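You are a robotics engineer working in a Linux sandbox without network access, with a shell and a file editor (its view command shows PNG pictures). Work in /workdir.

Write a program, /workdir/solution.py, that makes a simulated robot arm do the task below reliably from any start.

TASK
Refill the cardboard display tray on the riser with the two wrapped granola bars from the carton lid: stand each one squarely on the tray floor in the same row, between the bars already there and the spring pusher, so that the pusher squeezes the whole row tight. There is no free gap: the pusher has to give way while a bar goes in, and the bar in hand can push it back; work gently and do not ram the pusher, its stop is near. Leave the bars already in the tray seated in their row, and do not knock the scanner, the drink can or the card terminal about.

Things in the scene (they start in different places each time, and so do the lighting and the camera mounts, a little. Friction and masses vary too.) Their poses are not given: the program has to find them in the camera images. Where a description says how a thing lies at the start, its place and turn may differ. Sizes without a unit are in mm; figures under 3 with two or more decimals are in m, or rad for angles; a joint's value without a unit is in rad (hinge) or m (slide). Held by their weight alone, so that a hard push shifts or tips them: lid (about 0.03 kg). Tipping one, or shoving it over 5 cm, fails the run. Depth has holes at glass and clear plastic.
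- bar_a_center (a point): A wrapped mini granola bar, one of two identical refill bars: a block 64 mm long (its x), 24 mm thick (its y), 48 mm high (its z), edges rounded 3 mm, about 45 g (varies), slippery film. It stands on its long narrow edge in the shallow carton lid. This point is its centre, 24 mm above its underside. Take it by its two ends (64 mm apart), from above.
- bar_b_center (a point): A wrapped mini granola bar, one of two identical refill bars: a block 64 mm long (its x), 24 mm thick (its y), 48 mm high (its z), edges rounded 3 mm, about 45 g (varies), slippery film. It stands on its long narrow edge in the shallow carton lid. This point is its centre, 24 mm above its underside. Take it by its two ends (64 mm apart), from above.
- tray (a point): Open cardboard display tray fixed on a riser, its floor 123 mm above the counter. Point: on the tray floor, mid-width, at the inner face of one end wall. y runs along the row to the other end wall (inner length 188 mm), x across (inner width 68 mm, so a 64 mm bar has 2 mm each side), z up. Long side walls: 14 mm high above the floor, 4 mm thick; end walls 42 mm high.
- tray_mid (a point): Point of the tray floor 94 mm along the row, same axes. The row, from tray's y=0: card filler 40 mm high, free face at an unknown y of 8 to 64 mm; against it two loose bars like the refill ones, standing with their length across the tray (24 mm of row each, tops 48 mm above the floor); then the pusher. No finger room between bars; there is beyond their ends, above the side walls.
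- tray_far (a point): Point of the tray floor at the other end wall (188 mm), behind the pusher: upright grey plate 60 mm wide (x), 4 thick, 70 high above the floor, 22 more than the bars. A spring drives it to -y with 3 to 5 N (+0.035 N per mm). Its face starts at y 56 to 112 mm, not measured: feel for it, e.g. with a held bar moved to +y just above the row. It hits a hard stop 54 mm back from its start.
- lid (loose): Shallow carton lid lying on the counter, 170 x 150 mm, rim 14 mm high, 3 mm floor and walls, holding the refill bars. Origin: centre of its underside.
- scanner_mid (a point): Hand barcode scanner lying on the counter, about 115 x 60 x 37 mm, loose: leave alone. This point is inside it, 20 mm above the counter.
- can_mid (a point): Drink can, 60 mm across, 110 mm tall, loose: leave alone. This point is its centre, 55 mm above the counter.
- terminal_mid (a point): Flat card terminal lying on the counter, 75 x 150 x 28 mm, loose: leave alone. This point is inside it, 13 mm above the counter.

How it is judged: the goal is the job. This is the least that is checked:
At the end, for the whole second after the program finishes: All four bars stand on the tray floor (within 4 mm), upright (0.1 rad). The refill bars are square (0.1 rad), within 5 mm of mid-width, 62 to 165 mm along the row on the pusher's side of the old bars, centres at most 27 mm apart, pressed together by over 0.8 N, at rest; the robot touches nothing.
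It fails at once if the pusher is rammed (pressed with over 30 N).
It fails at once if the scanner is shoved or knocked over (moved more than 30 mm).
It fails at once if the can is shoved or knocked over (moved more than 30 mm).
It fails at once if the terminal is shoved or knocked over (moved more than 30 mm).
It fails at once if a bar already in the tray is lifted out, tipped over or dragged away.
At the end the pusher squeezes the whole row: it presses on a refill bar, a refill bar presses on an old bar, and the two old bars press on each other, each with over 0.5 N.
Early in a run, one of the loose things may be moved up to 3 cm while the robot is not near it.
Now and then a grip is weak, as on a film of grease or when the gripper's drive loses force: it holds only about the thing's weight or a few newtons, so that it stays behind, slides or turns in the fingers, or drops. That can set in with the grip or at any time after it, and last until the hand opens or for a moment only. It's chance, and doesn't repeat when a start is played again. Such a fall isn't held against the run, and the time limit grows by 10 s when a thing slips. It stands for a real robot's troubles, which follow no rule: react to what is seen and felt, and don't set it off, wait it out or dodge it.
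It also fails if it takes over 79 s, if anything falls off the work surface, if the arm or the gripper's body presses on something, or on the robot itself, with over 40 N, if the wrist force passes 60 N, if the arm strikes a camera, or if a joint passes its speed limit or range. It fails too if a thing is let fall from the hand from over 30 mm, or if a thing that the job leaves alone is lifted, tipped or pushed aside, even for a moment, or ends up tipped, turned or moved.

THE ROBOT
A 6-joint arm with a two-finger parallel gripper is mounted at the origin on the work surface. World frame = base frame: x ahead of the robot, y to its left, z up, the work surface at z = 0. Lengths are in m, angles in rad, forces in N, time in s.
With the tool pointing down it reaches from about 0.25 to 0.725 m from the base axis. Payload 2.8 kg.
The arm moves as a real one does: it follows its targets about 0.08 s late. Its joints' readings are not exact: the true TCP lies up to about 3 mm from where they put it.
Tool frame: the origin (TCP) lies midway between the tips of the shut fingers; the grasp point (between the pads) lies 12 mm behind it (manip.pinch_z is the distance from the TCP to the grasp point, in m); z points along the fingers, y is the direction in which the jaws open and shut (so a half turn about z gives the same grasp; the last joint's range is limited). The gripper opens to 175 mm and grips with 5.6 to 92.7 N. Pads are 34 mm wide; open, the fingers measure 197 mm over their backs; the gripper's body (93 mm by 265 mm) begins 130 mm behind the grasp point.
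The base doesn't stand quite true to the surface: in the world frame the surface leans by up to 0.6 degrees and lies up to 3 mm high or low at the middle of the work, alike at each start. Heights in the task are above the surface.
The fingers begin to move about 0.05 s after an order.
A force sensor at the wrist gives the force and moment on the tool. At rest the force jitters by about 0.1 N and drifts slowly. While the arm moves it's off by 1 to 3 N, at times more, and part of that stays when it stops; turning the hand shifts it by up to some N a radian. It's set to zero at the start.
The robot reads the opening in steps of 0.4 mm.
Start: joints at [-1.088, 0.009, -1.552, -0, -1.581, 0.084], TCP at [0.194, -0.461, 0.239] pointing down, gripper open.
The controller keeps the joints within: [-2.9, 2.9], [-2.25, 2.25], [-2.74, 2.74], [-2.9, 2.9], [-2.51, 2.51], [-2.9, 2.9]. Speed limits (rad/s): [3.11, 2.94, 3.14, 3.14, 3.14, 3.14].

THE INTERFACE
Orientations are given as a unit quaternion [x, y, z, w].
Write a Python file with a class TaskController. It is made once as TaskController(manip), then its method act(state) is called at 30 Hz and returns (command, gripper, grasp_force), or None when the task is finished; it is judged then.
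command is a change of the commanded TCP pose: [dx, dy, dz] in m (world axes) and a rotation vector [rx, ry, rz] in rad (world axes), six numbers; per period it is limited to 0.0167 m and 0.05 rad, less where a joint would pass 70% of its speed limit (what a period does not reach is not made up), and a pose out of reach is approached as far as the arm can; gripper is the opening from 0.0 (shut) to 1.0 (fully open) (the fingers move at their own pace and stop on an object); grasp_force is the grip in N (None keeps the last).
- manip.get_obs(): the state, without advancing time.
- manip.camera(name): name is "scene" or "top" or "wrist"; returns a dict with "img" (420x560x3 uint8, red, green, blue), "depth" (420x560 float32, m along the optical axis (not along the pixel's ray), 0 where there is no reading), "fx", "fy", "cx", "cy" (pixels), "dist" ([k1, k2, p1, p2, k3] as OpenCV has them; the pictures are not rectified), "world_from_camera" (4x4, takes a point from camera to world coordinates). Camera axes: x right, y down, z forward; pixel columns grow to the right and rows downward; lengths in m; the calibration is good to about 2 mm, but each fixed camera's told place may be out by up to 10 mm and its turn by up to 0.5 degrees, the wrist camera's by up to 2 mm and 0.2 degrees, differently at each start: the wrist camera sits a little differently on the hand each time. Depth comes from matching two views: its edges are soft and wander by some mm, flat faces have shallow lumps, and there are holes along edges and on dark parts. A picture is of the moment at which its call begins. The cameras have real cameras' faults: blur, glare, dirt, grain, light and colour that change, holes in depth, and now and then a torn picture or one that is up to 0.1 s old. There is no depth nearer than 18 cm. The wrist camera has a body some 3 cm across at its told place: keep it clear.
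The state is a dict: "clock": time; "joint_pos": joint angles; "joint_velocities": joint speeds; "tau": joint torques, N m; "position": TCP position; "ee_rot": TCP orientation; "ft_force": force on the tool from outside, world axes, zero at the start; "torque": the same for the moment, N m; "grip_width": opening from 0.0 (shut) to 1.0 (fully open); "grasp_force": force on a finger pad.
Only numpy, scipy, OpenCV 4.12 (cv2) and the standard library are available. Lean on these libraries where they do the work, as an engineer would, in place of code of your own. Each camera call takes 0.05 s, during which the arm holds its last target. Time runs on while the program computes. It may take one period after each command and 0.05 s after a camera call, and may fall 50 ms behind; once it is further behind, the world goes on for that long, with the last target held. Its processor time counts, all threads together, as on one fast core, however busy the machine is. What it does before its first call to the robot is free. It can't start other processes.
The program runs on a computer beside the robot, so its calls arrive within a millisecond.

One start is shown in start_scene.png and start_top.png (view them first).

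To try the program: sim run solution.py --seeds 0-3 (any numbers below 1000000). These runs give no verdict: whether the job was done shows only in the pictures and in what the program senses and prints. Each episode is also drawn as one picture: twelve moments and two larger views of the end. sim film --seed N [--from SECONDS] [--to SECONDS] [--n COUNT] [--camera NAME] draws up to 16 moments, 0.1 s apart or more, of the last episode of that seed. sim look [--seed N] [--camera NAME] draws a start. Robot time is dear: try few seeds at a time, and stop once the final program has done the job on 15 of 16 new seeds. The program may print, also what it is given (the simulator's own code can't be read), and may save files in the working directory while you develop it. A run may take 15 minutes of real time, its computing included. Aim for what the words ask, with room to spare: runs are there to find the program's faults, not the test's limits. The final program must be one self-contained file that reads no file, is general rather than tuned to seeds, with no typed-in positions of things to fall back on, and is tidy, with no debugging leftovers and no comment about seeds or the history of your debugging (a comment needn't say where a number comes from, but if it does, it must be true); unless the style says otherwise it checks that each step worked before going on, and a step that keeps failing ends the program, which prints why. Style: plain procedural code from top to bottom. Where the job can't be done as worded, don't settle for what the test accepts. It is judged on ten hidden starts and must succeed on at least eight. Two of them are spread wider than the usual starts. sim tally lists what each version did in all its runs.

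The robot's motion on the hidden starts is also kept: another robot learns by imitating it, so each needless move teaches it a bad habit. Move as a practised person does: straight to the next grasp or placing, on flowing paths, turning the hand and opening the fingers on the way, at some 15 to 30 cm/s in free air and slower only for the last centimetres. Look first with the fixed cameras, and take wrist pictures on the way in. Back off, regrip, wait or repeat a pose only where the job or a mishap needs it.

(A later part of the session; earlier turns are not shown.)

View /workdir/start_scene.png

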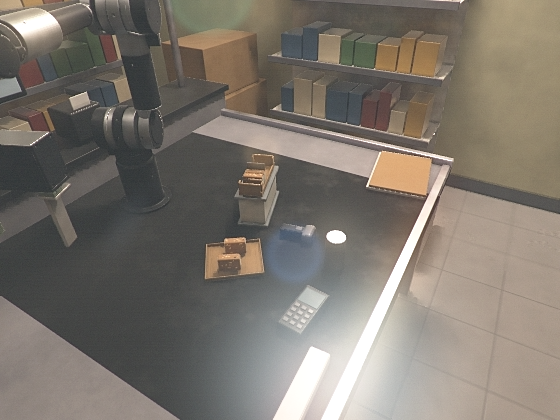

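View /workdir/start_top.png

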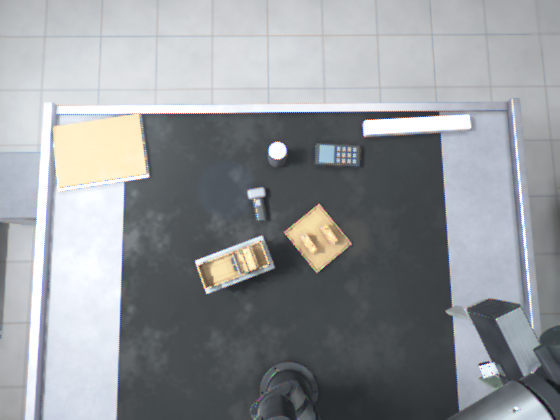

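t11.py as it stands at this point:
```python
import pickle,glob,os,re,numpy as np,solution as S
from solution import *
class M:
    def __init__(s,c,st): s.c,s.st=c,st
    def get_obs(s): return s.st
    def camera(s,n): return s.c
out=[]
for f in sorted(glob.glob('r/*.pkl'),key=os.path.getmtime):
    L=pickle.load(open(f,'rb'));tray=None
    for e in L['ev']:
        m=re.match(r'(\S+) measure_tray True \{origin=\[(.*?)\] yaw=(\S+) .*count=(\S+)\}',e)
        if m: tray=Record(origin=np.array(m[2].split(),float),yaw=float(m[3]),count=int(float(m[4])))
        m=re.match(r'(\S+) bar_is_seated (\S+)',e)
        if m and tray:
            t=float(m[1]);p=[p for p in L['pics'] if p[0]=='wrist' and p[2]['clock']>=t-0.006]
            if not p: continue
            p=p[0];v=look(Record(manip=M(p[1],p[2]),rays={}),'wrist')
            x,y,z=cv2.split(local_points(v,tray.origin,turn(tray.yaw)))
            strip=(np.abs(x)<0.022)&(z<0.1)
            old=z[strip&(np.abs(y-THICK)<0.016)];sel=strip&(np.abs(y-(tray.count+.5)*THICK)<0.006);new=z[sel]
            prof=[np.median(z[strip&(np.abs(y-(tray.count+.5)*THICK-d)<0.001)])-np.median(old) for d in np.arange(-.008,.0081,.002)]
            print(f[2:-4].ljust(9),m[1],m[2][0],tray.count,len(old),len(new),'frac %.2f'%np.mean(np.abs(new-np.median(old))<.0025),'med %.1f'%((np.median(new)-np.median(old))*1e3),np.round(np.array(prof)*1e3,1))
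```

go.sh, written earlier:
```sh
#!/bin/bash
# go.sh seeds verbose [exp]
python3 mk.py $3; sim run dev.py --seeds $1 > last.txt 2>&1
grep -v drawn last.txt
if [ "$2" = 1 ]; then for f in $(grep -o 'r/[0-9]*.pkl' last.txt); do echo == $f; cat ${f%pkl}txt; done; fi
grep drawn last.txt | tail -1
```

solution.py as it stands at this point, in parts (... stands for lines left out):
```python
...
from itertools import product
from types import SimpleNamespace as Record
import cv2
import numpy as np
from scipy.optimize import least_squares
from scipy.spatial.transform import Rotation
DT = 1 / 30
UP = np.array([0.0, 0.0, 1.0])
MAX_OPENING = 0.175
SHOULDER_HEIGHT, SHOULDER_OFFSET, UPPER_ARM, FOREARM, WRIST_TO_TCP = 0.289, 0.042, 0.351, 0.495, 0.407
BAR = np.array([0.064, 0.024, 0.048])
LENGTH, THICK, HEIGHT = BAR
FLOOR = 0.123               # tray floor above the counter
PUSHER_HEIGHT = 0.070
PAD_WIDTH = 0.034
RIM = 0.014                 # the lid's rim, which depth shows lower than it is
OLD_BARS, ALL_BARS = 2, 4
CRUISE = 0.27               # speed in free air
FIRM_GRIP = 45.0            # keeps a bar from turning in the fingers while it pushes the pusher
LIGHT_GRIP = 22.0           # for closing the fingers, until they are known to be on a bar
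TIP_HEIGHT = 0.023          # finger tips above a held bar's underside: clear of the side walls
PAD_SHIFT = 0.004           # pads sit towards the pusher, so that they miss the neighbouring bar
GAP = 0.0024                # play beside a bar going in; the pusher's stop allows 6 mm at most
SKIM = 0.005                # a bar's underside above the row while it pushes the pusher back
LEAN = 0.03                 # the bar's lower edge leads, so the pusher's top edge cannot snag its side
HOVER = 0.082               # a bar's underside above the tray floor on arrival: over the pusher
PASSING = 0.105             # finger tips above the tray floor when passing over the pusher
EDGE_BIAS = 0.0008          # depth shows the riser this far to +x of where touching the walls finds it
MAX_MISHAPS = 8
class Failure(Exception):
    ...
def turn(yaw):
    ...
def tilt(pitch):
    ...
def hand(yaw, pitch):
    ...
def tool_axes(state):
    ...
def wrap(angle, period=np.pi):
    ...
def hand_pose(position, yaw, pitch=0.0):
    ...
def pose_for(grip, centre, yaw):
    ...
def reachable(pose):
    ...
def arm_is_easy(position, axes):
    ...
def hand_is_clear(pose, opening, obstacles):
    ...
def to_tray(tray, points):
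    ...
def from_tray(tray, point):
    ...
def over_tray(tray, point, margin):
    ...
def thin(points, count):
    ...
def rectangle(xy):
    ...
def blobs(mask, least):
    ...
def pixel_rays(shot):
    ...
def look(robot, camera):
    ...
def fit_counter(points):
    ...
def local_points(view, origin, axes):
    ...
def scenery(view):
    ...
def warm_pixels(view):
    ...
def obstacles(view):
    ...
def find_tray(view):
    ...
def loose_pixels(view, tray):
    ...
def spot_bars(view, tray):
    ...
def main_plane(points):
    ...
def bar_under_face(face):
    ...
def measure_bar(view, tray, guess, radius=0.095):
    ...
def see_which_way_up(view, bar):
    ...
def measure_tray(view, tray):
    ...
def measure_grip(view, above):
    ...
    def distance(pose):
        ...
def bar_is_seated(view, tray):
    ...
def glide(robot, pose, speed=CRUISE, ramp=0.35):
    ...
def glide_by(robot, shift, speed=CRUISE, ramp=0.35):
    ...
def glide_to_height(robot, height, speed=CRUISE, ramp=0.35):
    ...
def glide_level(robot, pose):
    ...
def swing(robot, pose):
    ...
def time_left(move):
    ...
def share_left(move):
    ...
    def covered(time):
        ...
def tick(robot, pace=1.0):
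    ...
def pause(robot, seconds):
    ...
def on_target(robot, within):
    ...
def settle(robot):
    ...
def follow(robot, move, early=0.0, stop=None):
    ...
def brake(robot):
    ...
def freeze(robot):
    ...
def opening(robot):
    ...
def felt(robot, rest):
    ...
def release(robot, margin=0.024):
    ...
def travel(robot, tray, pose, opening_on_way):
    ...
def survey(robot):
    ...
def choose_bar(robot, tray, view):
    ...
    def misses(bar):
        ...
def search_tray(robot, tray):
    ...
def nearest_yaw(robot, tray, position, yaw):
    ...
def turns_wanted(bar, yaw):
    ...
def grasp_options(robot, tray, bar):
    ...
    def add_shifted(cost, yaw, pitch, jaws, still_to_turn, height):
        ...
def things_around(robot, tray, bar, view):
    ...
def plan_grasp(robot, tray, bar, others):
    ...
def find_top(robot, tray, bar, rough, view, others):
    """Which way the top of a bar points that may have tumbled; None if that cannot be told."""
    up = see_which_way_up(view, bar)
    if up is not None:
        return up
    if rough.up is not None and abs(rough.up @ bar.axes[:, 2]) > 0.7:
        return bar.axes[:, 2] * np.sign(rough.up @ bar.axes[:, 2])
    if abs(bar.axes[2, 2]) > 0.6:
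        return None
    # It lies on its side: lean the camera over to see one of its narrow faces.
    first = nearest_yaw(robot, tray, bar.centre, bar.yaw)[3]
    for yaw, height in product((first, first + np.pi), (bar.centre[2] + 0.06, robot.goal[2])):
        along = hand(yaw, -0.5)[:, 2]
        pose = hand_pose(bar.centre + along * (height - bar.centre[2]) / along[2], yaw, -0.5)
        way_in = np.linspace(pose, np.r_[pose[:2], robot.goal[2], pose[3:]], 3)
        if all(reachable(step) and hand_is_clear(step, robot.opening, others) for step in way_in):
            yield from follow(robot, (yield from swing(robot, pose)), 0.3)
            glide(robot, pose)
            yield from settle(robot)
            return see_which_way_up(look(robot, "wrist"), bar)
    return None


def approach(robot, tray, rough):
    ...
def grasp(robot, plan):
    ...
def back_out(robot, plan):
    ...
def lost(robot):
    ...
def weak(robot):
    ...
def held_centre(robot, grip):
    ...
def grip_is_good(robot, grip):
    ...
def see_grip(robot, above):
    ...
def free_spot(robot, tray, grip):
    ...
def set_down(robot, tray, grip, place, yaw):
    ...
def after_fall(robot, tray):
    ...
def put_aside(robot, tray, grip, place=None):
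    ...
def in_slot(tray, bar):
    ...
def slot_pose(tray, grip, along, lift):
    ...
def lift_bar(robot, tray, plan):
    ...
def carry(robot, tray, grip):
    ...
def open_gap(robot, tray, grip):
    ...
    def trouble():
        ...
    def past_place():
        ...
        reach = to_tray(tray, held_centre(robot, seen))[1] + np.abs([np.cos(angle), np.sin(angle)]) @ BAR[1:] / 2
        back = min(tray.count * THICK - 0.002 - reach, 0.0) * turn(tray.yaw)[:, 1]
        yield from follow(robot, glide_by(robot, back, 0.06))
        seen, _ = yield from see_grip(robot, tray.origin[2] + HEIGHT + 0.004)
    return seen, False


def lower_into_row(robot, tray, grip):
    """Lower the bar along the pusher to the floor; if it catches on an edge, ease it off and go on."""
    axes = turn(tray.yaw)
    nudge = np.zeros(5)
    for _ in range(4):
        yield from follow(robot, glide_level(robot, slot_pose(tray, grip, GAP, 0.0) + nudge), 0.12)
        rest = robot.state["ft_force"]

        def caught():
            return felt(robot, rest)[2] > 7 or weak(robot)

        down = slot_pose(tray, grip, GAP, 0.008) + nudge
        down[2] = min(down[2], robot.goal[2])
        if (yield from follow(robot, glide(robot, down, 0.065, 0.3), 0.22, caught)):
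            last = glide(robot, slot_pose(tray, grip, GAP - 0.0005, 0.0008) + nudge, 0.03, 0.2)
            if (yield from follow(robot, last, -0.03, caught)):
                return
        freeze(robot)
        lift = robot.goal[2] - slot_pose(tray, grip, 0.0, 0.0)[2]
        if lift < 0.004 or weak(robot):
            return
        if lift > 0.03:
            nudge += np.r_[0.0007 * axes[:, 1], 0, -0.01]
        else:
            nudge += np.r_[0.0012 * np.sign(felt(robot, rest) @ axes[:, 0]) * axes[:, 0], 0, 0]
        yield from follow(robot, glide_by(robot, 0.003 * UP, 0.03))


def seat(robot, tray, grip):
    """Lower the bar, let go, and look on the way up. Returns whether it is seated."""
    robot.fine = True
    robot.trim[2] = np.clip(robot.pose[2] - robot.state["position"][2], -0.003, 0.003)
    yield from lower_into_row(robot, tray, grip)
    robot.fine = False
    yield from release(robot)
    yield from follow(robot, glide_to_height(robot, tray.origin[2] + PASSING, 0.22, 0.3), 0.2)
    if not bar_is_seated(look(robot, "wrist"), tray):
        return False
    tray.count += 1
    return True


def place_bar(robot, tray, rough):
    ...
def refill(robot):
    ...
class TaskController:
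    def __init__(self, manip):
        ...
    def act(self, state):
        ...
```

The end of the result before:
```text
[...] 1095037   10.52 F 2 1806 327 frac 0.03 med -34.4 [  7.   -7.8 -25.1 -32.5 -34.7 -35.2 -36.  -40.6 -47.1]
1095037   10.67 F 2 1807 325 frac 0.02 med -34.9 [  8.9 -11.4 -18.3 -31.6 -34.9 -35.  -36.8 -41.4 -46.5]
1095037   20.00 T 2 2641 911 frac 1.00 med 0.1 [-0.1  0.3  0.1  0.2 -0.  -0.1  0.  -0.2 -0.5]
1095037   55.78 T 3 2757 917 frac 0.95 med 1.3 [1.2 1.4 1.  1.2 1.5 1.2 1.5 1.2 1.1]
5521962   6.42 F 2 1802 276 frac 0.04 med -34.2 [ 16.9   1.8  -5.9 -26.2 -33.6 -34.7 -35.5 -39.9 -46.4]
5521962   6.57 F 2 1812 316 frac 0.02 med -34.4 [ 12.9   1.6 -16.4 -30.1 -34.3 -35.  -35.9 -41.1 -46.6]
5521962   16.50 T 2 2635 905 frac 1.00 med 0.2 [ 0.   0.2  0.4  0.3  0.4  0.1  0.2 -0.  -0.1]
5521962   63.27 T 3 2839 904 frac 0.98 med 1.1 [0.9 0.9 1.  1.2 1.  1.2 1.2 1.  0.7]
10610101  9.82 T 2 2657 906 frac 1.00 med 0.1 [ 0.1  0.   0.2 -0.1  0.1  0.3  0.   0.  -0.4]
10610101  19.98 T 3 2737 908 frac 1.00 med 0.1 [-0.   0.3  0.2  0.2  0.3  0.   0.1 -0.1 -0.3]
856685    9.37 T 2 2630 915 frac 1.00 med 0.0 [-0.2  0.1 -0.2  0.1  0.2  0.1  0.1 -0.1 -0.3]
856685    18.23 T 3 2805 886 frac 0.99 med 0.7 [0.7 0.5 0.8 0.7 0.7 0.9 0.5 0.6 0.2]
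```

```bash
cd /workdir && python3 - <<'E'
s=open('solution.py').read()
a=s.index('def lower_into_row'); b=s.index('def seat(')
new='''def lower_into_row(robot, tray, grip):
    """Lower the bar along the pusher until the floor is felt; if it catches on an edge, ease it off and go on."""
    axes = turn(tray.yaw)
    nudge = np.zeros(5)
    # Ever slower towards the floor: lift, speed, ramp, overlap with the next stage, and the force that stops it.
    stages = ((0.008, 0.065, 0.3, 0.22, 7.0), (0.002, 0.03, 0.2, 0.1, 7.0), (-0.003, 0.011, 0.1, -0.03, 4.0))
    for _ in range(4):
        yield from follow(robot, glide_level(robot, slot_pose(tray, grip, GAP, 0.0) + nudge), 0.12)
        rest = robot.state["ft_force"]
        for lift, speed, ramp, overlap, limit in stages:
            down = slot_pose(tray, grip, GAP, lift) + nudge
            down[2] = min(down[2], robot.goal[2])
            move = glide(robot, down, speed, ramp)
            if not (yield from follow(robot, move, overlap, lambda: felt(robot, rest)[2] > limit or weak(robot))):
                break
        freeze(robot)
        lift = robot.goal[2] - slot_pose(tray, grip, 0.0, 0.0)[2]
        if lift < 0.004 or weak(robot):
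            return
        if lift > 0.03:
            nudge += np.r_[0.0007 * axes[:, 1], 0, -0.01]
        else:
            nudge += np.r_[0.0012 * np.sign(felt(robot, rest) @ axes[:, 0]) * axes[:, 0], 0, 0]
        yield from follow(robot, glide_by(robot, 0.003 * UP, 0.03))


'''
open('solution.py','w').write(s[:a]+new+s[b:])
E
awk 'length>120' solution.py; ./go.sh 105-107 0; python3 t11.py 2>/dev/null | tail -7; for f in $(grep -o 'r/[0-9]*.pkl' last.txt); do grep "lower_into" ${f%pkl}txt; done
```

```text
seed 105: ran (20.1 s)
  peaks (forces smoothed over 0.04 s; joint_speed as a share of its limit): {'wrist_N': 11.3, 'joint_speed': 0.35}
  printed:
    r/11991574.pkl
    Both bars are seated in the row.
seed 106: ran (20.57 s)
  peaks (forces smoothed over 0.04 s; joint_speed as a share of its limit): {'wrist_N': 10.96, 'joint_speed': 0.27}
  printed:
    r/14820804.pkl
    Both bars are seated in the row.
seed 107: ran (20.12 s)
  peaks (forces smoothed over 0.04 s; joint_speed as a share of its limit): {'wrist_N': 9.79, 'joint_speed': 0.48}
  printed:
    r/7477895.pkl
    Both bars are seated in the row.
3 run
seed 107 drawn, picture: /workdir/pics/film_72_107.png
856685    18.23 T 3 2805 886 frac 0.99 med 0.7 [0.7 0.5 0.8 0.7 0.7 0.9 0.5 0.6 0.2]
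7477895   9.50 T 2 2598 899 frac 1.00 med 0.1 [ 0.3 -0.1  0.   0.1  0.2  0.1  0.1  0.2 -0.4]
7477895   18.57 T 3 2751 922 frac 1.00 med -0.0 [-0.2  0.1 -0.2 -0.  -0.   0.   0.  -0.1 -0.5]
14820804  9.65 T 2 2671 934 frac 1.00 med 0.2 [ 0.   0.2  0.1  0.2  0.4  0.1  0.4  0.  -0.1]
14820804  19.02 T 3 2742 923 frac 1.00 med -0.0 [-0.4 -0.1 -0.1 -0.1  0.1 -0.   0.1 -0.  -0.3]
11991574  9.32 T 2 2826 945 frac 1.00 med 0.1 [ 0.  -0.1  0.   0.1  0.1  0.2  0.3  0.1 -0.1]
11991574  18.55 T 3 2836 911 frac 1.00 med -0.0 [-0.2  0.   0.1  0.1  0.3 -0.1 -0.  -0.3 -0.4]
7.07 > lower_into_row
8.72 < lower_into_row None F [-0.7 -4.1 11.3]
16.30 > lower_into_row
17.95 < lower_into_row None F [-0.8 -4.5  9.8]
7.43 > lower_into_row
9.02 < lower_into_row None F [-0.3 -6.7 10.6]
16.63 > lower_into_row
18.38 < lower_into_row None F [-0.7 -3.5 13.5]
7.28 > lower_into_row
8.87 < lower_into_row None F [ 0.6 -3.1  6.7]
16.28 > lower_into_row
17.93 < lower_into_row None F [ 0.8 -4.2  5.6]
```

```bash
cd /workdir && (echo "FAULTS=[('lift_bar',0.15,3,'low')]"; cat e_drop.py) > e2.py && ./go.sh 106 0 e2.py; (echo "FAULTS=[('carry',0.5,0.4,'slack')]"; cat e_drop.py) > e2.py && ./go.sh 104 0 e2.py
```

```text
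seed 106: ran (25.7 s)
  peaks (forces smoothed over 0.04 s; joint_speed as a share of its limit): {'wrist_N': 11.02, 'joint_speed': 0.26}
  printed:
    r/8427405.pkl
    FAULT ('lift_bar', 0.15, 3, 'low')
    5.8 s: the grip gave way on lifting
    Both bars are seated in the row.
1 run
seed 106 drawn, picture: /workdir/pics/film_73_106.png
seed 104: ran (76.67 s, 0.05 s of it while the program computed)
  peaks (forces smoothed over 0.04 s; joint_speed as a share of its limit): {'wrist_N': 17.49, 'joint_speed': 0.49}
  printed:
    r/5026401.pkl
    FAULT ('carry', 0.5, 0.4, 'slack')
    7.0 s: the grip gave way on the way to the tray
    22.5 s: the fingers did not get a firm hold
    34.4 s: the bar has to be set down for a better grip
    44.8 s: the bar has to be set down for a better grip
    55.0 s: the bar has to be set down for a better grip
    65.2 s: the bar has to be set down for a better grip
    Both bars are seated in the row.
1 run
seed 104 drawn, picture: /workdir/pics/film_74_104.png
```

```bash
cd /workdir && cut -c1-230 r/5026401.txt | sed -n '8,130p'
```

View /workdir/pics/film_74_104.png

```text
3.30 < grasp True F [-0.1 -0.1 -0.4]
3.30 > lift_bar
3.60 measure_grip {centre=[ 0.004  -0.0016 -0.0018] pitch=0.0}  4ms
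3.98 < lift_bar {centre=[ 0.004  -0.0016 -0.0018] pitch=0.0} True F [ 0.7 -0.7 -1.2]
3.98 > carry
5.25 < carry None F [-0.4  2.1 -0.5]
5.25 > after_fall
5.25 > search_tray
6.68 measure_tray True {origin=[0.5204 0.1489 0.1173] yaw=-0.2603 centre=[0.5299 0.1844] count=2.0} 4ms
6.68 bar_is_seated False  0ms
6.68 measure_bar None  11ms
6.83 bar_is_seated False  4ms
6.83 measure_bar None  11ms
6.98 < search_tray None F [-0.5 -0.1  0.2]
6.98 < after_fall None F [-0.5 -0.1  0.2]
6.98 spot_bars ['{centre=[ 0.5006 -0.0257  0.0267] top=0.0507 yaw=2.1066 standing=0.0}', '{centre=[ 0.4671 -0.1097  0.0252] top=0.0492 yaw=0.0005 standing=1.0}']  7ms
6.98 > approach
8.93 measure_bar {centre=[ 0.4745 -0.1089  0.0227] top=0.0467 bottom=-0.0013 yaw=3.1416}  8ms
9.02 see_which_way_up [0. 0. 1.]  2ms
9.02 plan_grasp {pose=[ 0.4745 -0.1049  0.0217 -0.     -0.    ] grip={ready=1.0 jaws=0.0 pitch=0.0 centre=[ 0.004 -0.    -0.001] up=[ 0.  0. -1.]} opening=0.09}  3ms
9.02 < approach  F [-1.3  0.9 -2.1]
9.02 > grasp
10.65 < grasp True F [ 0.3 -0.1 -0.1]
10.65 > lift_bar
10.98 measure_grip {centre=[ 0.0038 -0.0015 -0.0018] pitch=0.0}  3ms
11.33 < lift_bar {centre=[ 0.0038 -0.0015 -0.0018] pitch=0.0} True F [ 0.2 -1.2 -0.2]
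11.33 > carry
12.83 measure_grip {centre=[ 0.0036 -0.0015 -0.0018] pitch=0.0}  7ms
12.83 measure_tray True {origin=[0.5206 0.1495 0.1175] yaw=-0.261 centre=[0.5301 0.185 ] count=2.0} 0ms
12.83 < carry {centre=[ 0.0036 -0.0015 -0.0018] pitch=0.0} F [ 0.1 -0.1 -0.3]
12.83 > open_gap
14.15 measure_grip {centre=[ 0.0036 -0.0017 -0.0018] pitch=0.0}  4ms
14.15 measure_tray True {origin=[0.5202 0.1492 0.1177] yaw=-0.2641 centre=[0.5298 0.1847] count=2.0} 3ms
14.15 < open_gap {centre=[ 0.0036 -0.0017 -0.0018] pitch=0.0} True F [-0.2 -4.4 -0.2]
14.15 > lower_into_row
15.77 < lower_into_row None F [-2.8 -3.3 11.8]
16.40 bar_is_seated True  0ms
16.40 spot_bars ['{centre=[ 0.5076 -0.0385  0.0266] top=0.0506 yaw=2.486 standing=0.0}']  3ms
16.40 > approach
18.07 measure_bar {centre=[ 0.5278 -0.0405  0.0309] top=0.0587 bottom=0.0031 yaw=2.7158}  16ms
18.15 see_which_way_up None  0ms
19.42 see_which_way_up [-0.4598 -0.8817 -0.1059]  4ms
19.42 plan_grasp {pose=[ 0.5294 -0.037   0.0343 -0.4258 -0.7   ] grip={ready=0.0 jaws=0.0 pitch=-0.9771 centre=[0.0052 0.     0.0001] up=[ 0.8276  0.0546 -0.5586]} opening=0.09}  3ms
19.42 < approach  F [-0.3 -0.1 -0.3]
19.42 > grasp
22.07 < grasp False F [-3.7  0.3 17.8]
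22.50 > approach
24.07 measure_bar {centre=[ 0.5392 -0.0417  0.0255] top=0.0576 bottom=-0.0066 yaw=2.7479}  16ms
24.15 see_which_way_up None  0ms
24.15 plan_grasp {pose=[ 0.5392 -0.0417  0.0195  1.1291  0.    ] grip={ready=0.0 jaws=2.0 pitch=-0.0 centre=[ 0.     0.    -0.006] up=[-0.      0.9988  0.049 ]} opening=0.074}  0ms
24.15 < approach  F [-0.3 -1.   0.2]
24.15 > grasp
28.35 < grasp True F [ 0.2 -0.4  0.3]
28.98 > free_spot
28.98 < free_spot [0.3153 0.0975 0.0003] 1.4707963267948965 F [0.1 0.3 0.4]
28.98 > set_down
34.38 < set_down {centre=[0.3153 0.0975 0.0324] top=0.0645 yaw=3.0416 up=[-0.0997 -0.9938 -0.049 ]} F [ 0.6 -1.1 -0.1]
34.38 > approach
36.68 measure_bar {centre=[0.2979 0.1012 0.0067] top=0.0187 bottom=-0.0053 yaw=3.0454}  7ms
36.77 see_which_way_up None  0ms
36.77 plan_grasp {pose=[ 0.2982  0.104   0.0082 -0.0962 -0.5   ] grip={ready=0.0 jaws=0.0 pitch=-1.0708 centre=[ 0.0032  0.     -0.0001] up=[ 0.8776  0.     -0.4794]} opening=0.09}  2ms
36.77 < approach  F [ 0.3 -0.2 -0.1]
36.77 > grasp
40.10 < grasp True F [-0.5 -0.2  0.3]
40.73 > free_spot
40.73 < free_spot [ 0.3153  0.0975 -0.0028] -0.10000000000000009 F [0.6 0.  0.2]
40.73 > set_down
44.77 < set_down {centre=[0.3153 0.0975 0.0212] top=0.0452 yaw=-0.1 up=[-0. -0.  1.]} F [-0.1  0.4  1.1]
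44.77 > approach
46.83 measure_bar {centre=[0.3184 0.1027 0.0186] top=0.0426 bottom=-0.0054 yaw=3.0425}  12ms
46.92 see_which_way_up [-0. -0. -1.]  0ms
46.92 plan_grasp {pose=[ 0.3186  0.1055  0.0133 -0.0991 -0.5   ] grip={ready=0.0 jaws=0.0 pitch=-1.0708 centre=[ 0.     0.    -0.006] up=[0.4794 0.     0.8776]} opening=0.09}  3ms
46.92 < approach  F [0.  0.2 0. ]
46.92 > grasp
50.15 < grasp True F [ 0.   0.1 -0.4]
50.78 > free_spot
50.78 < free_spot [ 0.3153  0.0975 -0.0029] 0.2999999999999998 F [0.5 0.2 0.5]
50.78 > set_down
55.02 < set_down {centre=[0.3153 0.0975 0.0091] top=0.0211 yaw=0.3 up=[ 0.2955 -0.9553 -0.    ]} F [ 0.3 -0.1  0.6]
55.02 > approach
57.08 measure_bar {centre=[0.3157 0.1038 0.0065] top=0.0185 bottom=-0.0055 yaw=0.2971}  12ms
57.17 see_which_way_up None  0ms
57.17 plan_grasp {pose=[ 0.3149  0.1065  0.0082  0.2971 -0.5   ] grip={ready=0.0 jaws=0.0 pitch=-1.0708 centre=[0.0033 0.     0.0001] up=[ 0.8776  0.     -0.4794]} opening=0.09}  3ms
57.17 < approach  F [-0.5 -0.4 -0.3]
57.17 > grasp
60.43 < grasp True F [ 0.3  0.1 -0.1]
61.07 > free_spot
61.07 < free_spot [ 0.3153  0.0975 -0.0027] 0.2999999999999998 F [0.  0.2 0.6]
61.07 > set_down
65.23 < set_down {centre=[0.3153 0.0975 0.0213] top=0.0453 yaw=0.3 up=[-0. -0.  1.]} F [-0.3 -0.   1.2]
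65.23 > approach
67.30 measure_bar {centre=[0.316  0.1036 0.0186] top=0.0426 bottom=-0.0054 yaw=0.2954}  12ms
67.38 see_which_way_up [0. 0. 1.]  0ms
67.38 plan_grasp {pose=[ 0.3148  0.1075  0.0176  0.2954 -0.    ] grip={ready=1.0 jaws=0.0 pitch=0.0 centre=[ 0.004  0.    -0.001] up=[ 0.  0. -1.]} opening=0.09}  3ms
67.38 < approach  F [-0.1  0.2 -0. ]
67.38 > grasp
69.02 < grasp True F [ 0.2  0.2 -0.1]
69.02 > lift_bar
69.32 measure_grip {centre=[ 0.0034 -0.0016 -0.0014] pitch=0.0}  4ms
70.13 < lift_bar {centre=[ 0.0034 -0.0016 -0.0014] pitch=0.0} True F [-0.6 -1.3 -0.2]
70.13 > carry
71.43 measure_grip {centre=[ 0.0035 -0.0016 -0.0013] pitch=0.0}  8ms
71.43 measure_tray True {origin=[0.5205 0.1494 0.1175] yaw=-0.2652 centre=[0.5302 0.1849] count=3.0} 3ms
71.43 < carry {centre=[ 0.0035 -0.0016 -0.0013] pitch=0.0} F [0.5 0.1 0.6]
71.43 > open_gap
72.75 measure_grip {centre=[ 0.0035 -0.0015 -0.0014] pitch=0.0}  8ms
72.75 measure_tray True {origin=[0.5205 0.1495 0.1176] yaw=-0.2631 centre=[0.53  0.185] count=3.0} 4ms
72.75 < open_gap {centre=[ 0.0035 -0.0015 -0.0014] pitch=0.0} True F [-0.6 -5.  -0.5]
72.75 > lower_into_row
74.43 < lower_into_row None F [-2.3 -4.2  7.9]
75.07 bar_is_seated True  4ms
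```

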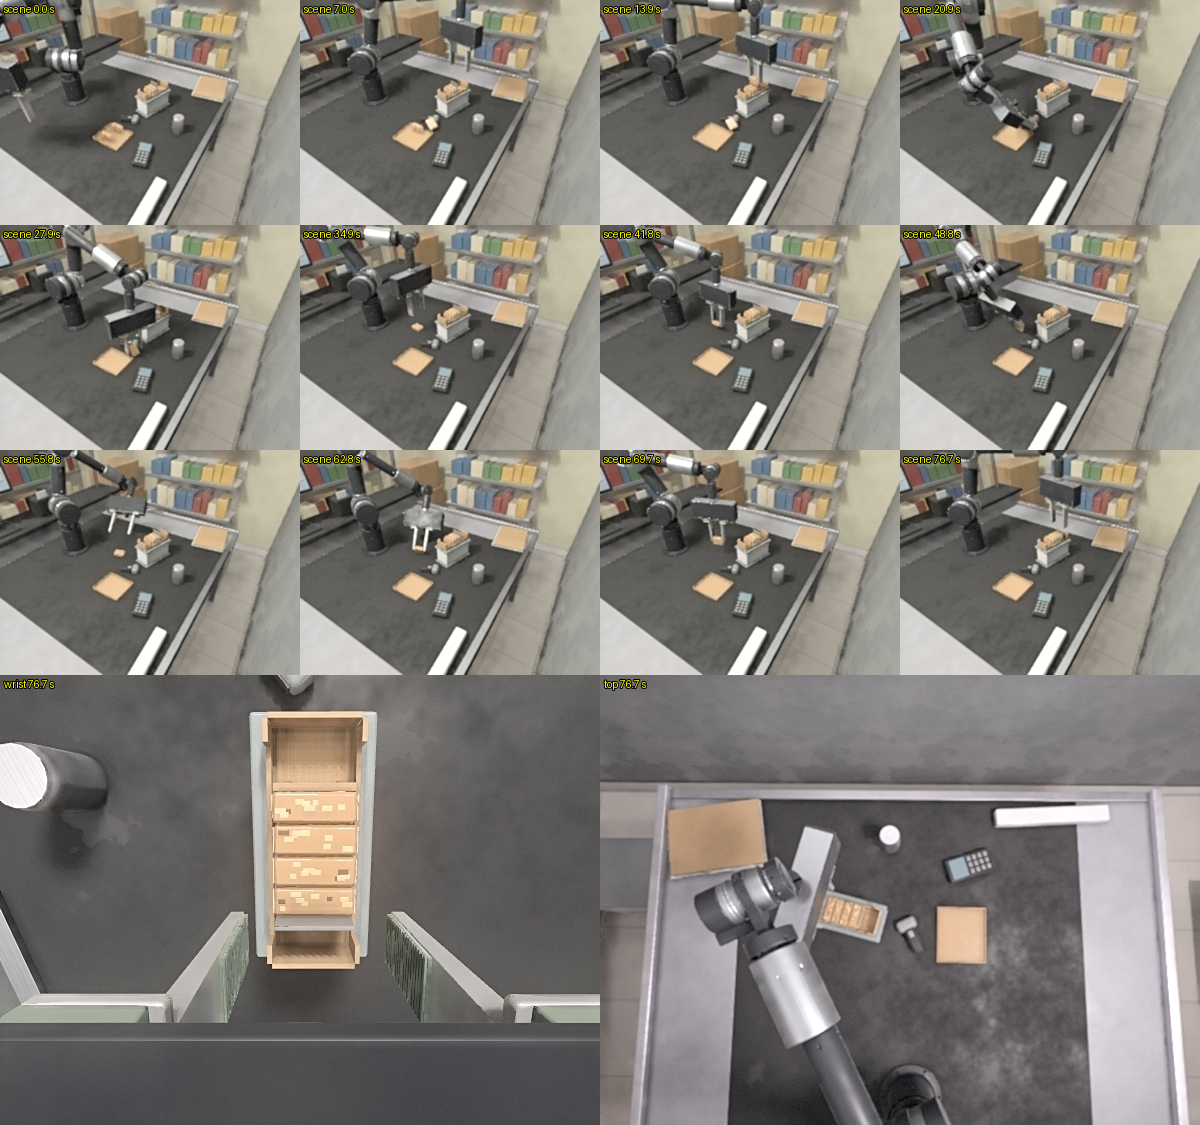

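```bash
cd /workdir && python3 - <<'E'
import pickle,cv2,numpy as np
L=pickle.load(open('r/5026401.pkl','rb'))
tops=[p for p in L['pics'] if p[0]=='top'];print([round(p[2]['clock'],1) for p in tops])
cr=lambda p:cv2.resize(p[1]['img'][170:290,250:390],None,fx=3,fy=3,interpolation=cv2.INTER_CUBIC)
a=np.hstack([cr(tops[0]),cr(tops[2]),cr(tops[-1])])
w=[p for p in L['pics'] if p[0]=='wrist' and 18<p[2]['clock']<24.2]
b=np.hstack([cv2.resize(p[1]['img'][150:330,175:385],(420,360),interpolation=cv2.INTER_CUBIC) for p in w[:3]])
cv2.imwrite('cmp.png',np.vstack([a,b])[...,::-1])
E
```

View /workdir/cmp.png

```text
[0.0, 7.0, 16.4, 29.0, 40.7, 50.8, 61.1]
```

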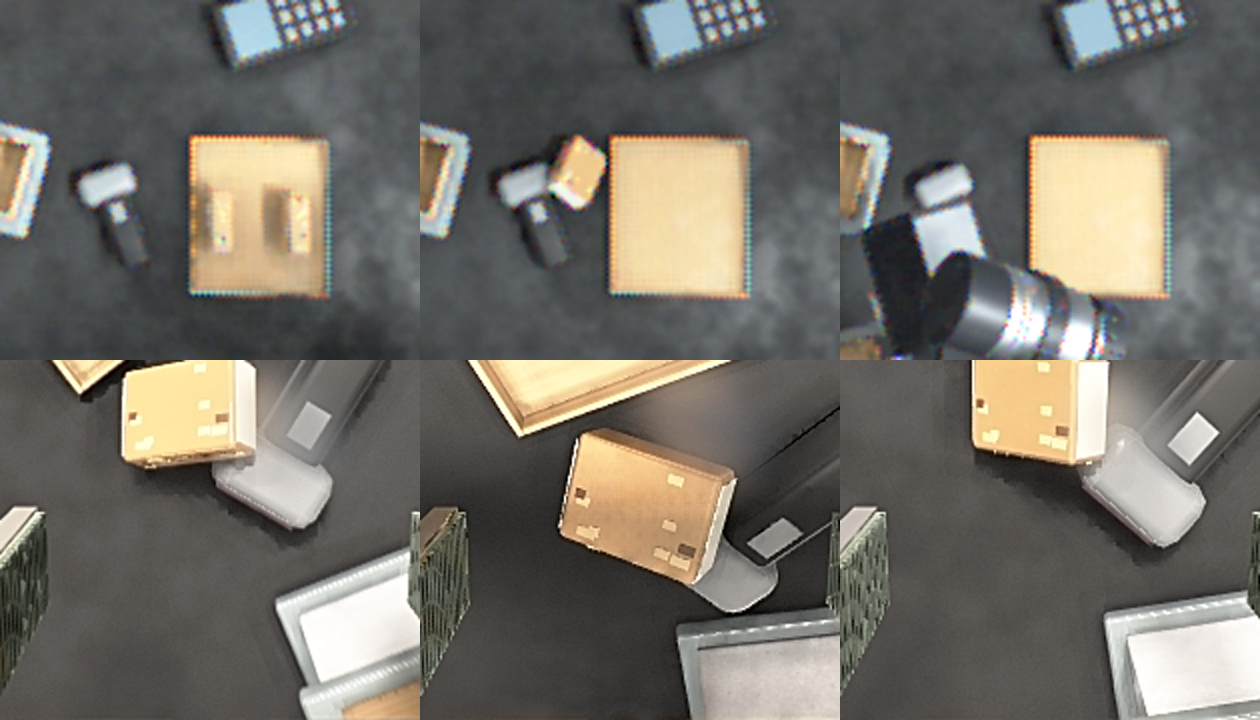

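```bash
cd /workdir && cat > t12.py <<'E'
import pickle,glob,os,re,numpy as np
from solution import *
class M:
    def __init__(s,c,st): s.c,s.st=c,st
    def get_obs(s): return s.st
    def camera(s,n): return s.c
V=lambda p:look(Record(manip=M(p[1],p[2]),rays={}),'wrist')
L=pickle.load(open('r/5026401.pkl','rb'))
w=[p for p in L['pics'] if p[0]=='wrist' and 18<p[2]['clock']<24.2]
tray=Record(origin=np.array([0.5202,0.1492,0.1177]),yaw=-.264,count=3,middle=.036)
bar=measure_bar(V(w[0]),tray,np.array([.5278,-.0405,.03]));print(bar)
view=V(w[1])
sight=(view.eye-bar.centre)/np.linalg.norm(view.eye-bar.centre);facing=sight@bar.axes[:,2];print(facing)
x,y,z=cv2.split(local_points(view,bar.centre,bar.axes))
face=(np.abs(x)<0.027)&(np.abs(y)<0.006)&(np.abs(z*np.sign(facing)-HEIGHT/2)<0.005);print(face.sum())
im=view.image.copy();im[face]=[0,0,255]
cv2.imwrite('cmp.png',np.hstack([cv2.resize(i[160:260,230:350,::-1],None,fx=5,fy=5) for i in(view.image,im)]))
colours=cv2.GaussianBlur(view.image,(0,0),1.0)[face].astype(float);u,v=x[face]/.027,y[face]/.006
sm=np.column_stack([u**i*v**j for i in range(4) for j in range(4)]);un=colours-sm@np.linalg.lstsq(sm,colours,rcond=None)[0];c=np.median(colours,0)
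print(c,np.percentile(np.abs(un).max(1),[50,80,90,95])/c.max())
E
python3 t12.py
```

View /workdir/cmp.png

```text
namespace(centre=array([ 0.52513788, -0.04050897,  0.02928752]), axes=array([[-0.80133238,  0.19495953, -0.56555919],
       [ 0.37519315, -0.57255733, -0.7289775 ],
       [ 0.46593617,  0.79634721, -0.38566125]]), top=np.float64(0.0630095107683834), bottom=np.float64(-0.004434477329702695), up=None, yaw=np.float64(2.703697556981174))
0.3024444235918841
173
[143. 109.  84.] [0.0231424  0.03863042 0.05249957 0.06362928]
```

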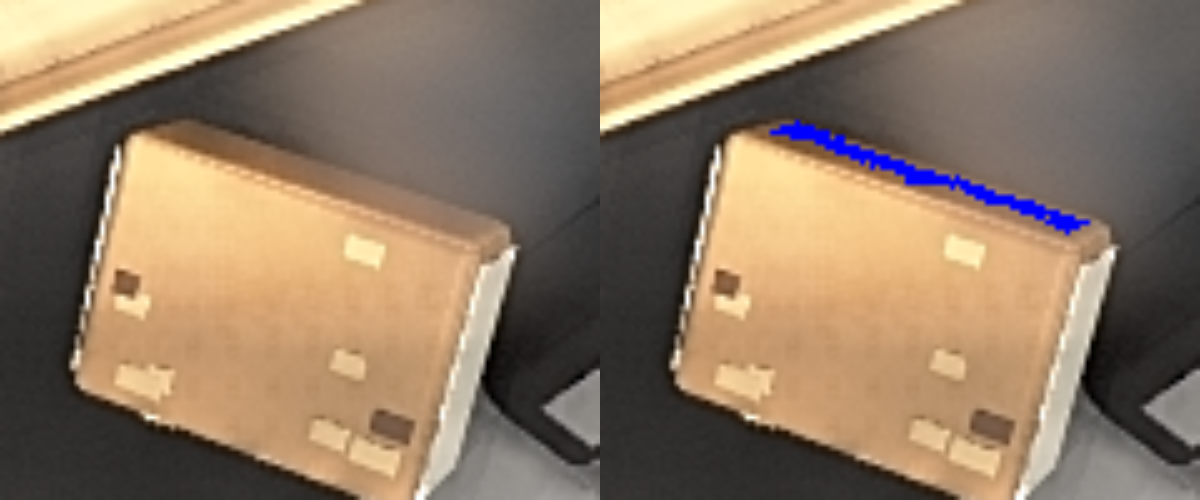

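```bash
cd /workdir && python3 - <<'E'
s=open('solution.py').read()
old="""    if rough.up is not None and abs(rough.up @ bar.axes[:, 2]) > 0.7:
"""
new="""    as_left = rough.up is not None and abs(rough.up @ bar.axes[:, 2]) > 0.7 and abs(bar.top - rough.top) < 0.012
    if as_left:
"""
assert old in s
open('solution.py','w').write(s.replace(old,new))
E
awk 'length>120' solution.py; md5sum solution.py; sim run solution.py --seeds 200-203
```

```text
eea3eccbaeda26697cd4d3b363dade20  solution.py
seed 200: ran (22.53 s)
  peaks (forces smoothed over 0.04 s; joint_speed as a share of its limit): {'wrist_N': 11.76, 'joint_speed': 0.31}
  printed:
    Both bars are seated in the row.
seed 201: ran (25.0 s)
  peaks (forces smoothed over 0.04 s; joint_speed as a share of its limit): {'wrist_N': 14.47, 'joint_speed': 0.31}
  printed:
    5.5 s: the grip gave way on lifting
    Both bars are seated in the row.
seed 202: ran (19.43 s)
  peaks (forces smoothed over 0.04 s; joint_speed as a share of its limit): {'wrist_N': 11.59, 'joint_speed': 0.41}
  printed:
    Both bars are seated in the row.
seed 203: ran (21.97 s)
  peaks (forces smoothed over 0.04 s; joint_speed as a share of its limit): {'wrist_N': 11.64, 'joint_speed': 0.37}
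  printed:
    Both bars are seated in the row.
seed 200 drawn, picture: /workdir/pics/film_78_200.png
seed 201 drawn, picture: /workdir/pics/film_78_201.png
seed 202 drawn, picture: /workdir/pics/film_78_202.png
seed 203 drawn, picture: /workdir/pics/film_78_203.png
4 run
```

```bash
cd /workdir && sim run solution.py --seeds 204-207; cat > ends.py <<'E'
import sys,glob,os,cv2,numpy as np
T=[]
for s in range(int(sys.argv[1]),int(sys.argv[2])+1):
    im=cv2.imread(max(glob.glob(f'pics/film_*_{s}.png'),key=os.path.getmtime))
    w=im[700:1040,225:405].copy();cv2.putText(w,str(s),(2,14),0,.5,(0,255,255),1)
    a=cv2.resize(im[65:210,60:250],(222,170));b=cv2.resize(im[515:660,960:1150],(222,170))
    T.append(np.hstack([w,np.vstack([a,b])]))
cv2.imwrite('ends.png',np.vstack([np.hstack(T[i:i+4]) for i in range(0,len(T),4)]))
E
python3 ends.py 200 207
```

View /workdir/ends.png

```text
seed 204: ran (21.25 s)
  peaks (forces smoothed over 0.04 s; joint_speed as a share of its limit): {'wrist_N': 8.98, 'joint_speed': 0.28}
  printed:
    Both bars are seated in the row.
seed 205: ran (22.07 s)
  peaks (forces smoothed over 0.04 s; joint_speed as a share of its limit): {'wrist_N': 9.75, 'joint_speed': 0.35}
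  printed:
    Both bars are seated in the row.
seed 206: ran (21.47 s)
  peaks (forces smoothed over 0.04 s; joint_speed as a share of its limit): {'wrist_N': 11.92, 'joint_speed': 0.3}
  printed:
    Both bars are seated in the row.
seed 207: ran (21.03 s)
  peaks (forces smoothed over 0.04 s; joint_speed as a share of its limit): {'wrist_N': 10.68, 'joint_speed': 0.41}
  printed:
    Both bars are seated in the row.
seed 204 drawn, picture: /workdir/pics/film_82_204.png
seed 205 drawn, picture: /workdir/pics/film_82_205.png
seed 206 drawn, picture: /workdir/pics/film_82_206.png
seed 207 drawn, picture: /workdir/pics/film_82_207.png
4 run
```

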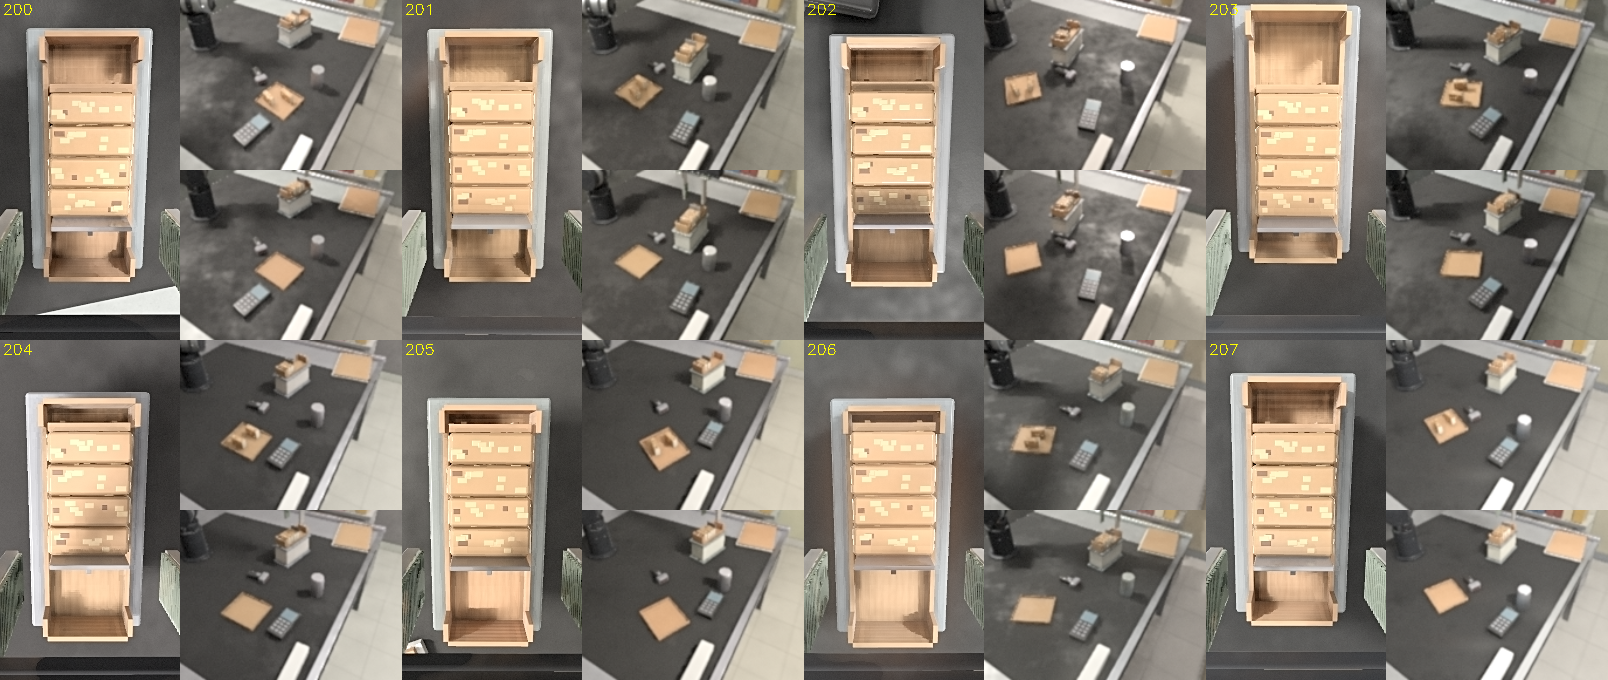

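```bash
cd /workdir && sim run solution.py --seeds 208-211 | grep -v drawn; sim run solution.py --seeds 212-215 | grep -v drawn; python3 ends.py 208 215
```

View /workdir/ends.png

```text
seed 208: ran (27.25 s)
  peaks (forces smoothed over 0.04 s; joint_speed as a share of its limit): {'wrist_N': 14.96, 'joint_speed': 0.27}
  printed:
    16.8 s: the grip gave way on lifting
    Both bars are seated in the row.
seed 209: ran (20.48 s)
  peaks (forces smoothed over 0.04 s; joint_speed as a share of its limit): {'wrist_N': 11.15, 'joint_speed': 0.37}
  printed:
    Both bars are seated in the row.
seed 210: ran (20.68 s)
  peaks (forces smoothed over 0.04 s; joint_speed as a share of its limit): {'wrist_N': 10.64, 'joint_speed': 0.25}
  printed:
    Both bars are seated in the row.
seed 211: ran (20.33 s)
  peaks (forces smoothed over 0.04 s; joint_speed as a share of its limit): {'wrist_N': 10.84, 'joint_speed': 0.29}
  printed:
    Both bars are seated in the row.
4 run
seed 212: ran (20.87 s)
  peaks (forces smoothed over 0.04 s; joint_speed as a share of its limit): {'wrist_N': 10.01, 'joint_speed': 0.21}
  printed:
    Both bars are seated in the row.
seed 213: ran (23.4 s)
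  peaks (forces smoothed over 0.04 s; joint_speed as a share of its limit): {'wrist_N': 11.55, 'joint_speed': 0.34}
  printed:
    Both bars are seated in the row.
seed 214: ran (29.32 s)
  peaks (forces smoothed over 0.04 s; joint_speed as a share of its limit): {'wrist_N': 10.98, 'joint_speed': 0.26}
  printed:
    10.3 s: the pusher was not pushed back
    Both bars are seated in the row.
seed 215: ran (20.52 s)
  peaks (forces smoothed over 0.04 s; joint_speed as a share of its limit): {'wrist_N': 10.16, 'joint_speed': 0.33}
  printed:
    Both bars are seated in the row.
4 run
```

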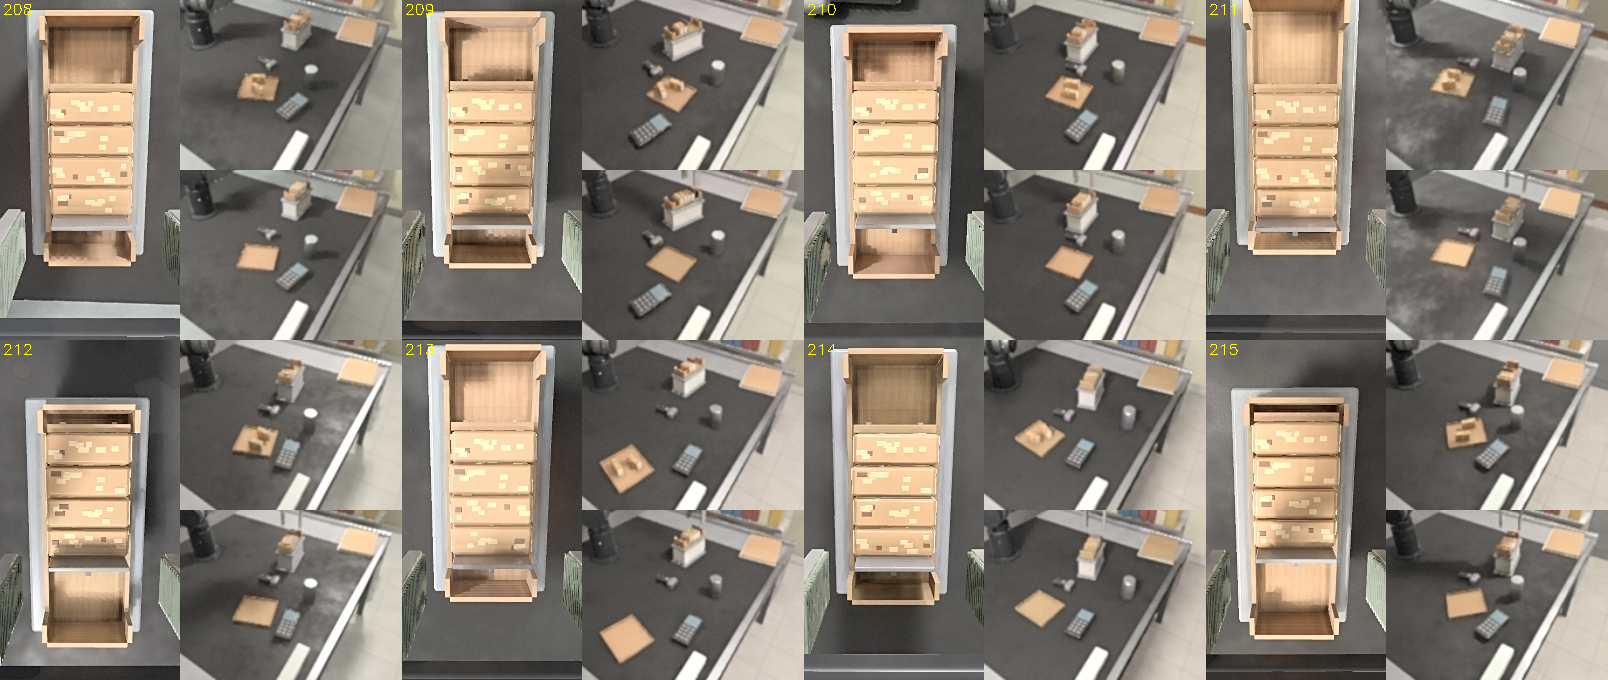

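```bash
cd /workdir && sim film --seed 214 --from 6.2 --to 10.7 --n 16 --camera wrist; cp $(ls -t pics/part_*_214.png | head -1) cmp.png; sim tally | tail -40; md5sum solution.py; grep -n -i "seed\|open(\|import " solution.py
```

View /workdir/cmp.png

```text
picture: /workdir/pics/part_5_214.png
versions 1-17: 52 runs
version 18, dev.py: 1 runs, on seeds 12; peak wrist force 6 N, highest fall 112 mm, largest shift of a thing to be left alone 0 mm
version 19, dev.py: 1 runs, on seeds 10; peak wrist force 11 N, highest fall 157 mm, largest shift of a thing to be left alone 1 mm
version 20, dev.py: 1 runs, on seeds 25; peak wrist force 34 N, highest fall 138 mm, largest shift of a thing to be left alone 0 mm
version 21, dev.py: 1 runs, on seeds 10; peak wrist force 21 N, highest fall 157 mm, largest shift of a thing to be left alone 1 mm
version 22, dev.py: 3 runs, on seeds 25-27; peak wrist force 25 N, highest fall 183 mm, largest shift of a thing to be left alone 1 mm
version 23, solution.py: 8 runs, on seeds 100-107; peak wrist force 17 N, highest fall 0 mm, largest shift of a thing to be left alone 0 mm
version 24, dev.py: 1 runs, on seeds 103; peak wrist force 12 N, highest fall 0 mm, largest shift of a thing to be left alone 0 mm
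version 25, dev.py: 1 runs, on seeds 107; peak wrist force 6 N, highest fall 0 mm, largest shift of a thing to be left alone 0 mm
version 26, dev.py: 3 runs, on seeds 105-107; peak wrist force 11 N, highest fall 0 mm, largest shift of a thing to be left alone 0 mm
version 27, dev.py: 1 runs, on seeds 106; peak wrist force 11 N, highest fall 0 mm, largest shift of a thing to be left alone 0 mm
version 28, dev.py: 1 runs, on seeds 104; peak wrist force 18 N, highest fall 167 mm, largest shift of a thing to be left alone 6 mm
version 29, solution.py as it stands: 16 runs, on seeds 200-215; peak wrist force 15 N, highest fall 0 mm, largest shift of a thing to be left alone 0 mm
eea3eccbaeda26697cd4d3b363dade20  solution.py
11:from itertools import product
12:from types import SimpleNamespace as Record
14:import cv2
15:import numpy as np
16:from scipy.optimize import least_squares
17:from scipy.spatial.transform import Rotation
```

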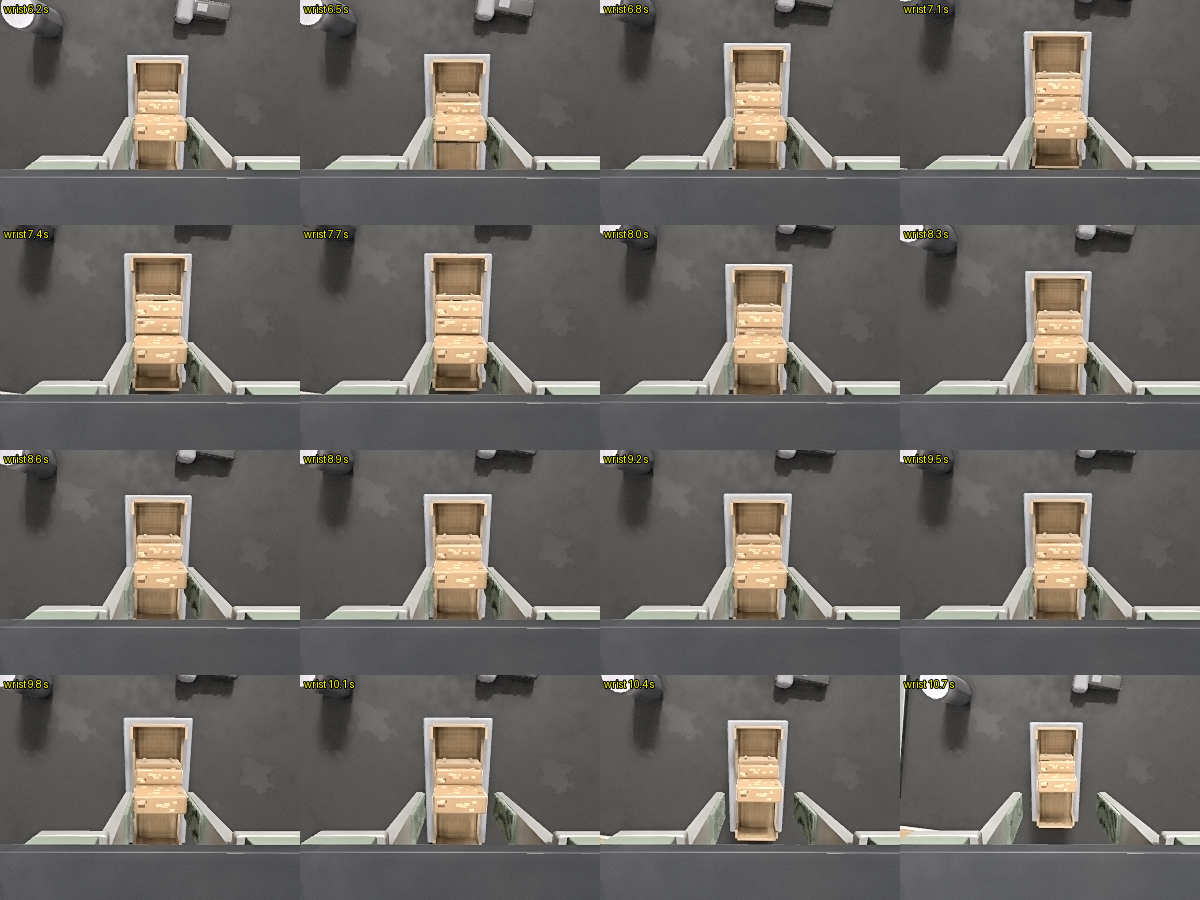

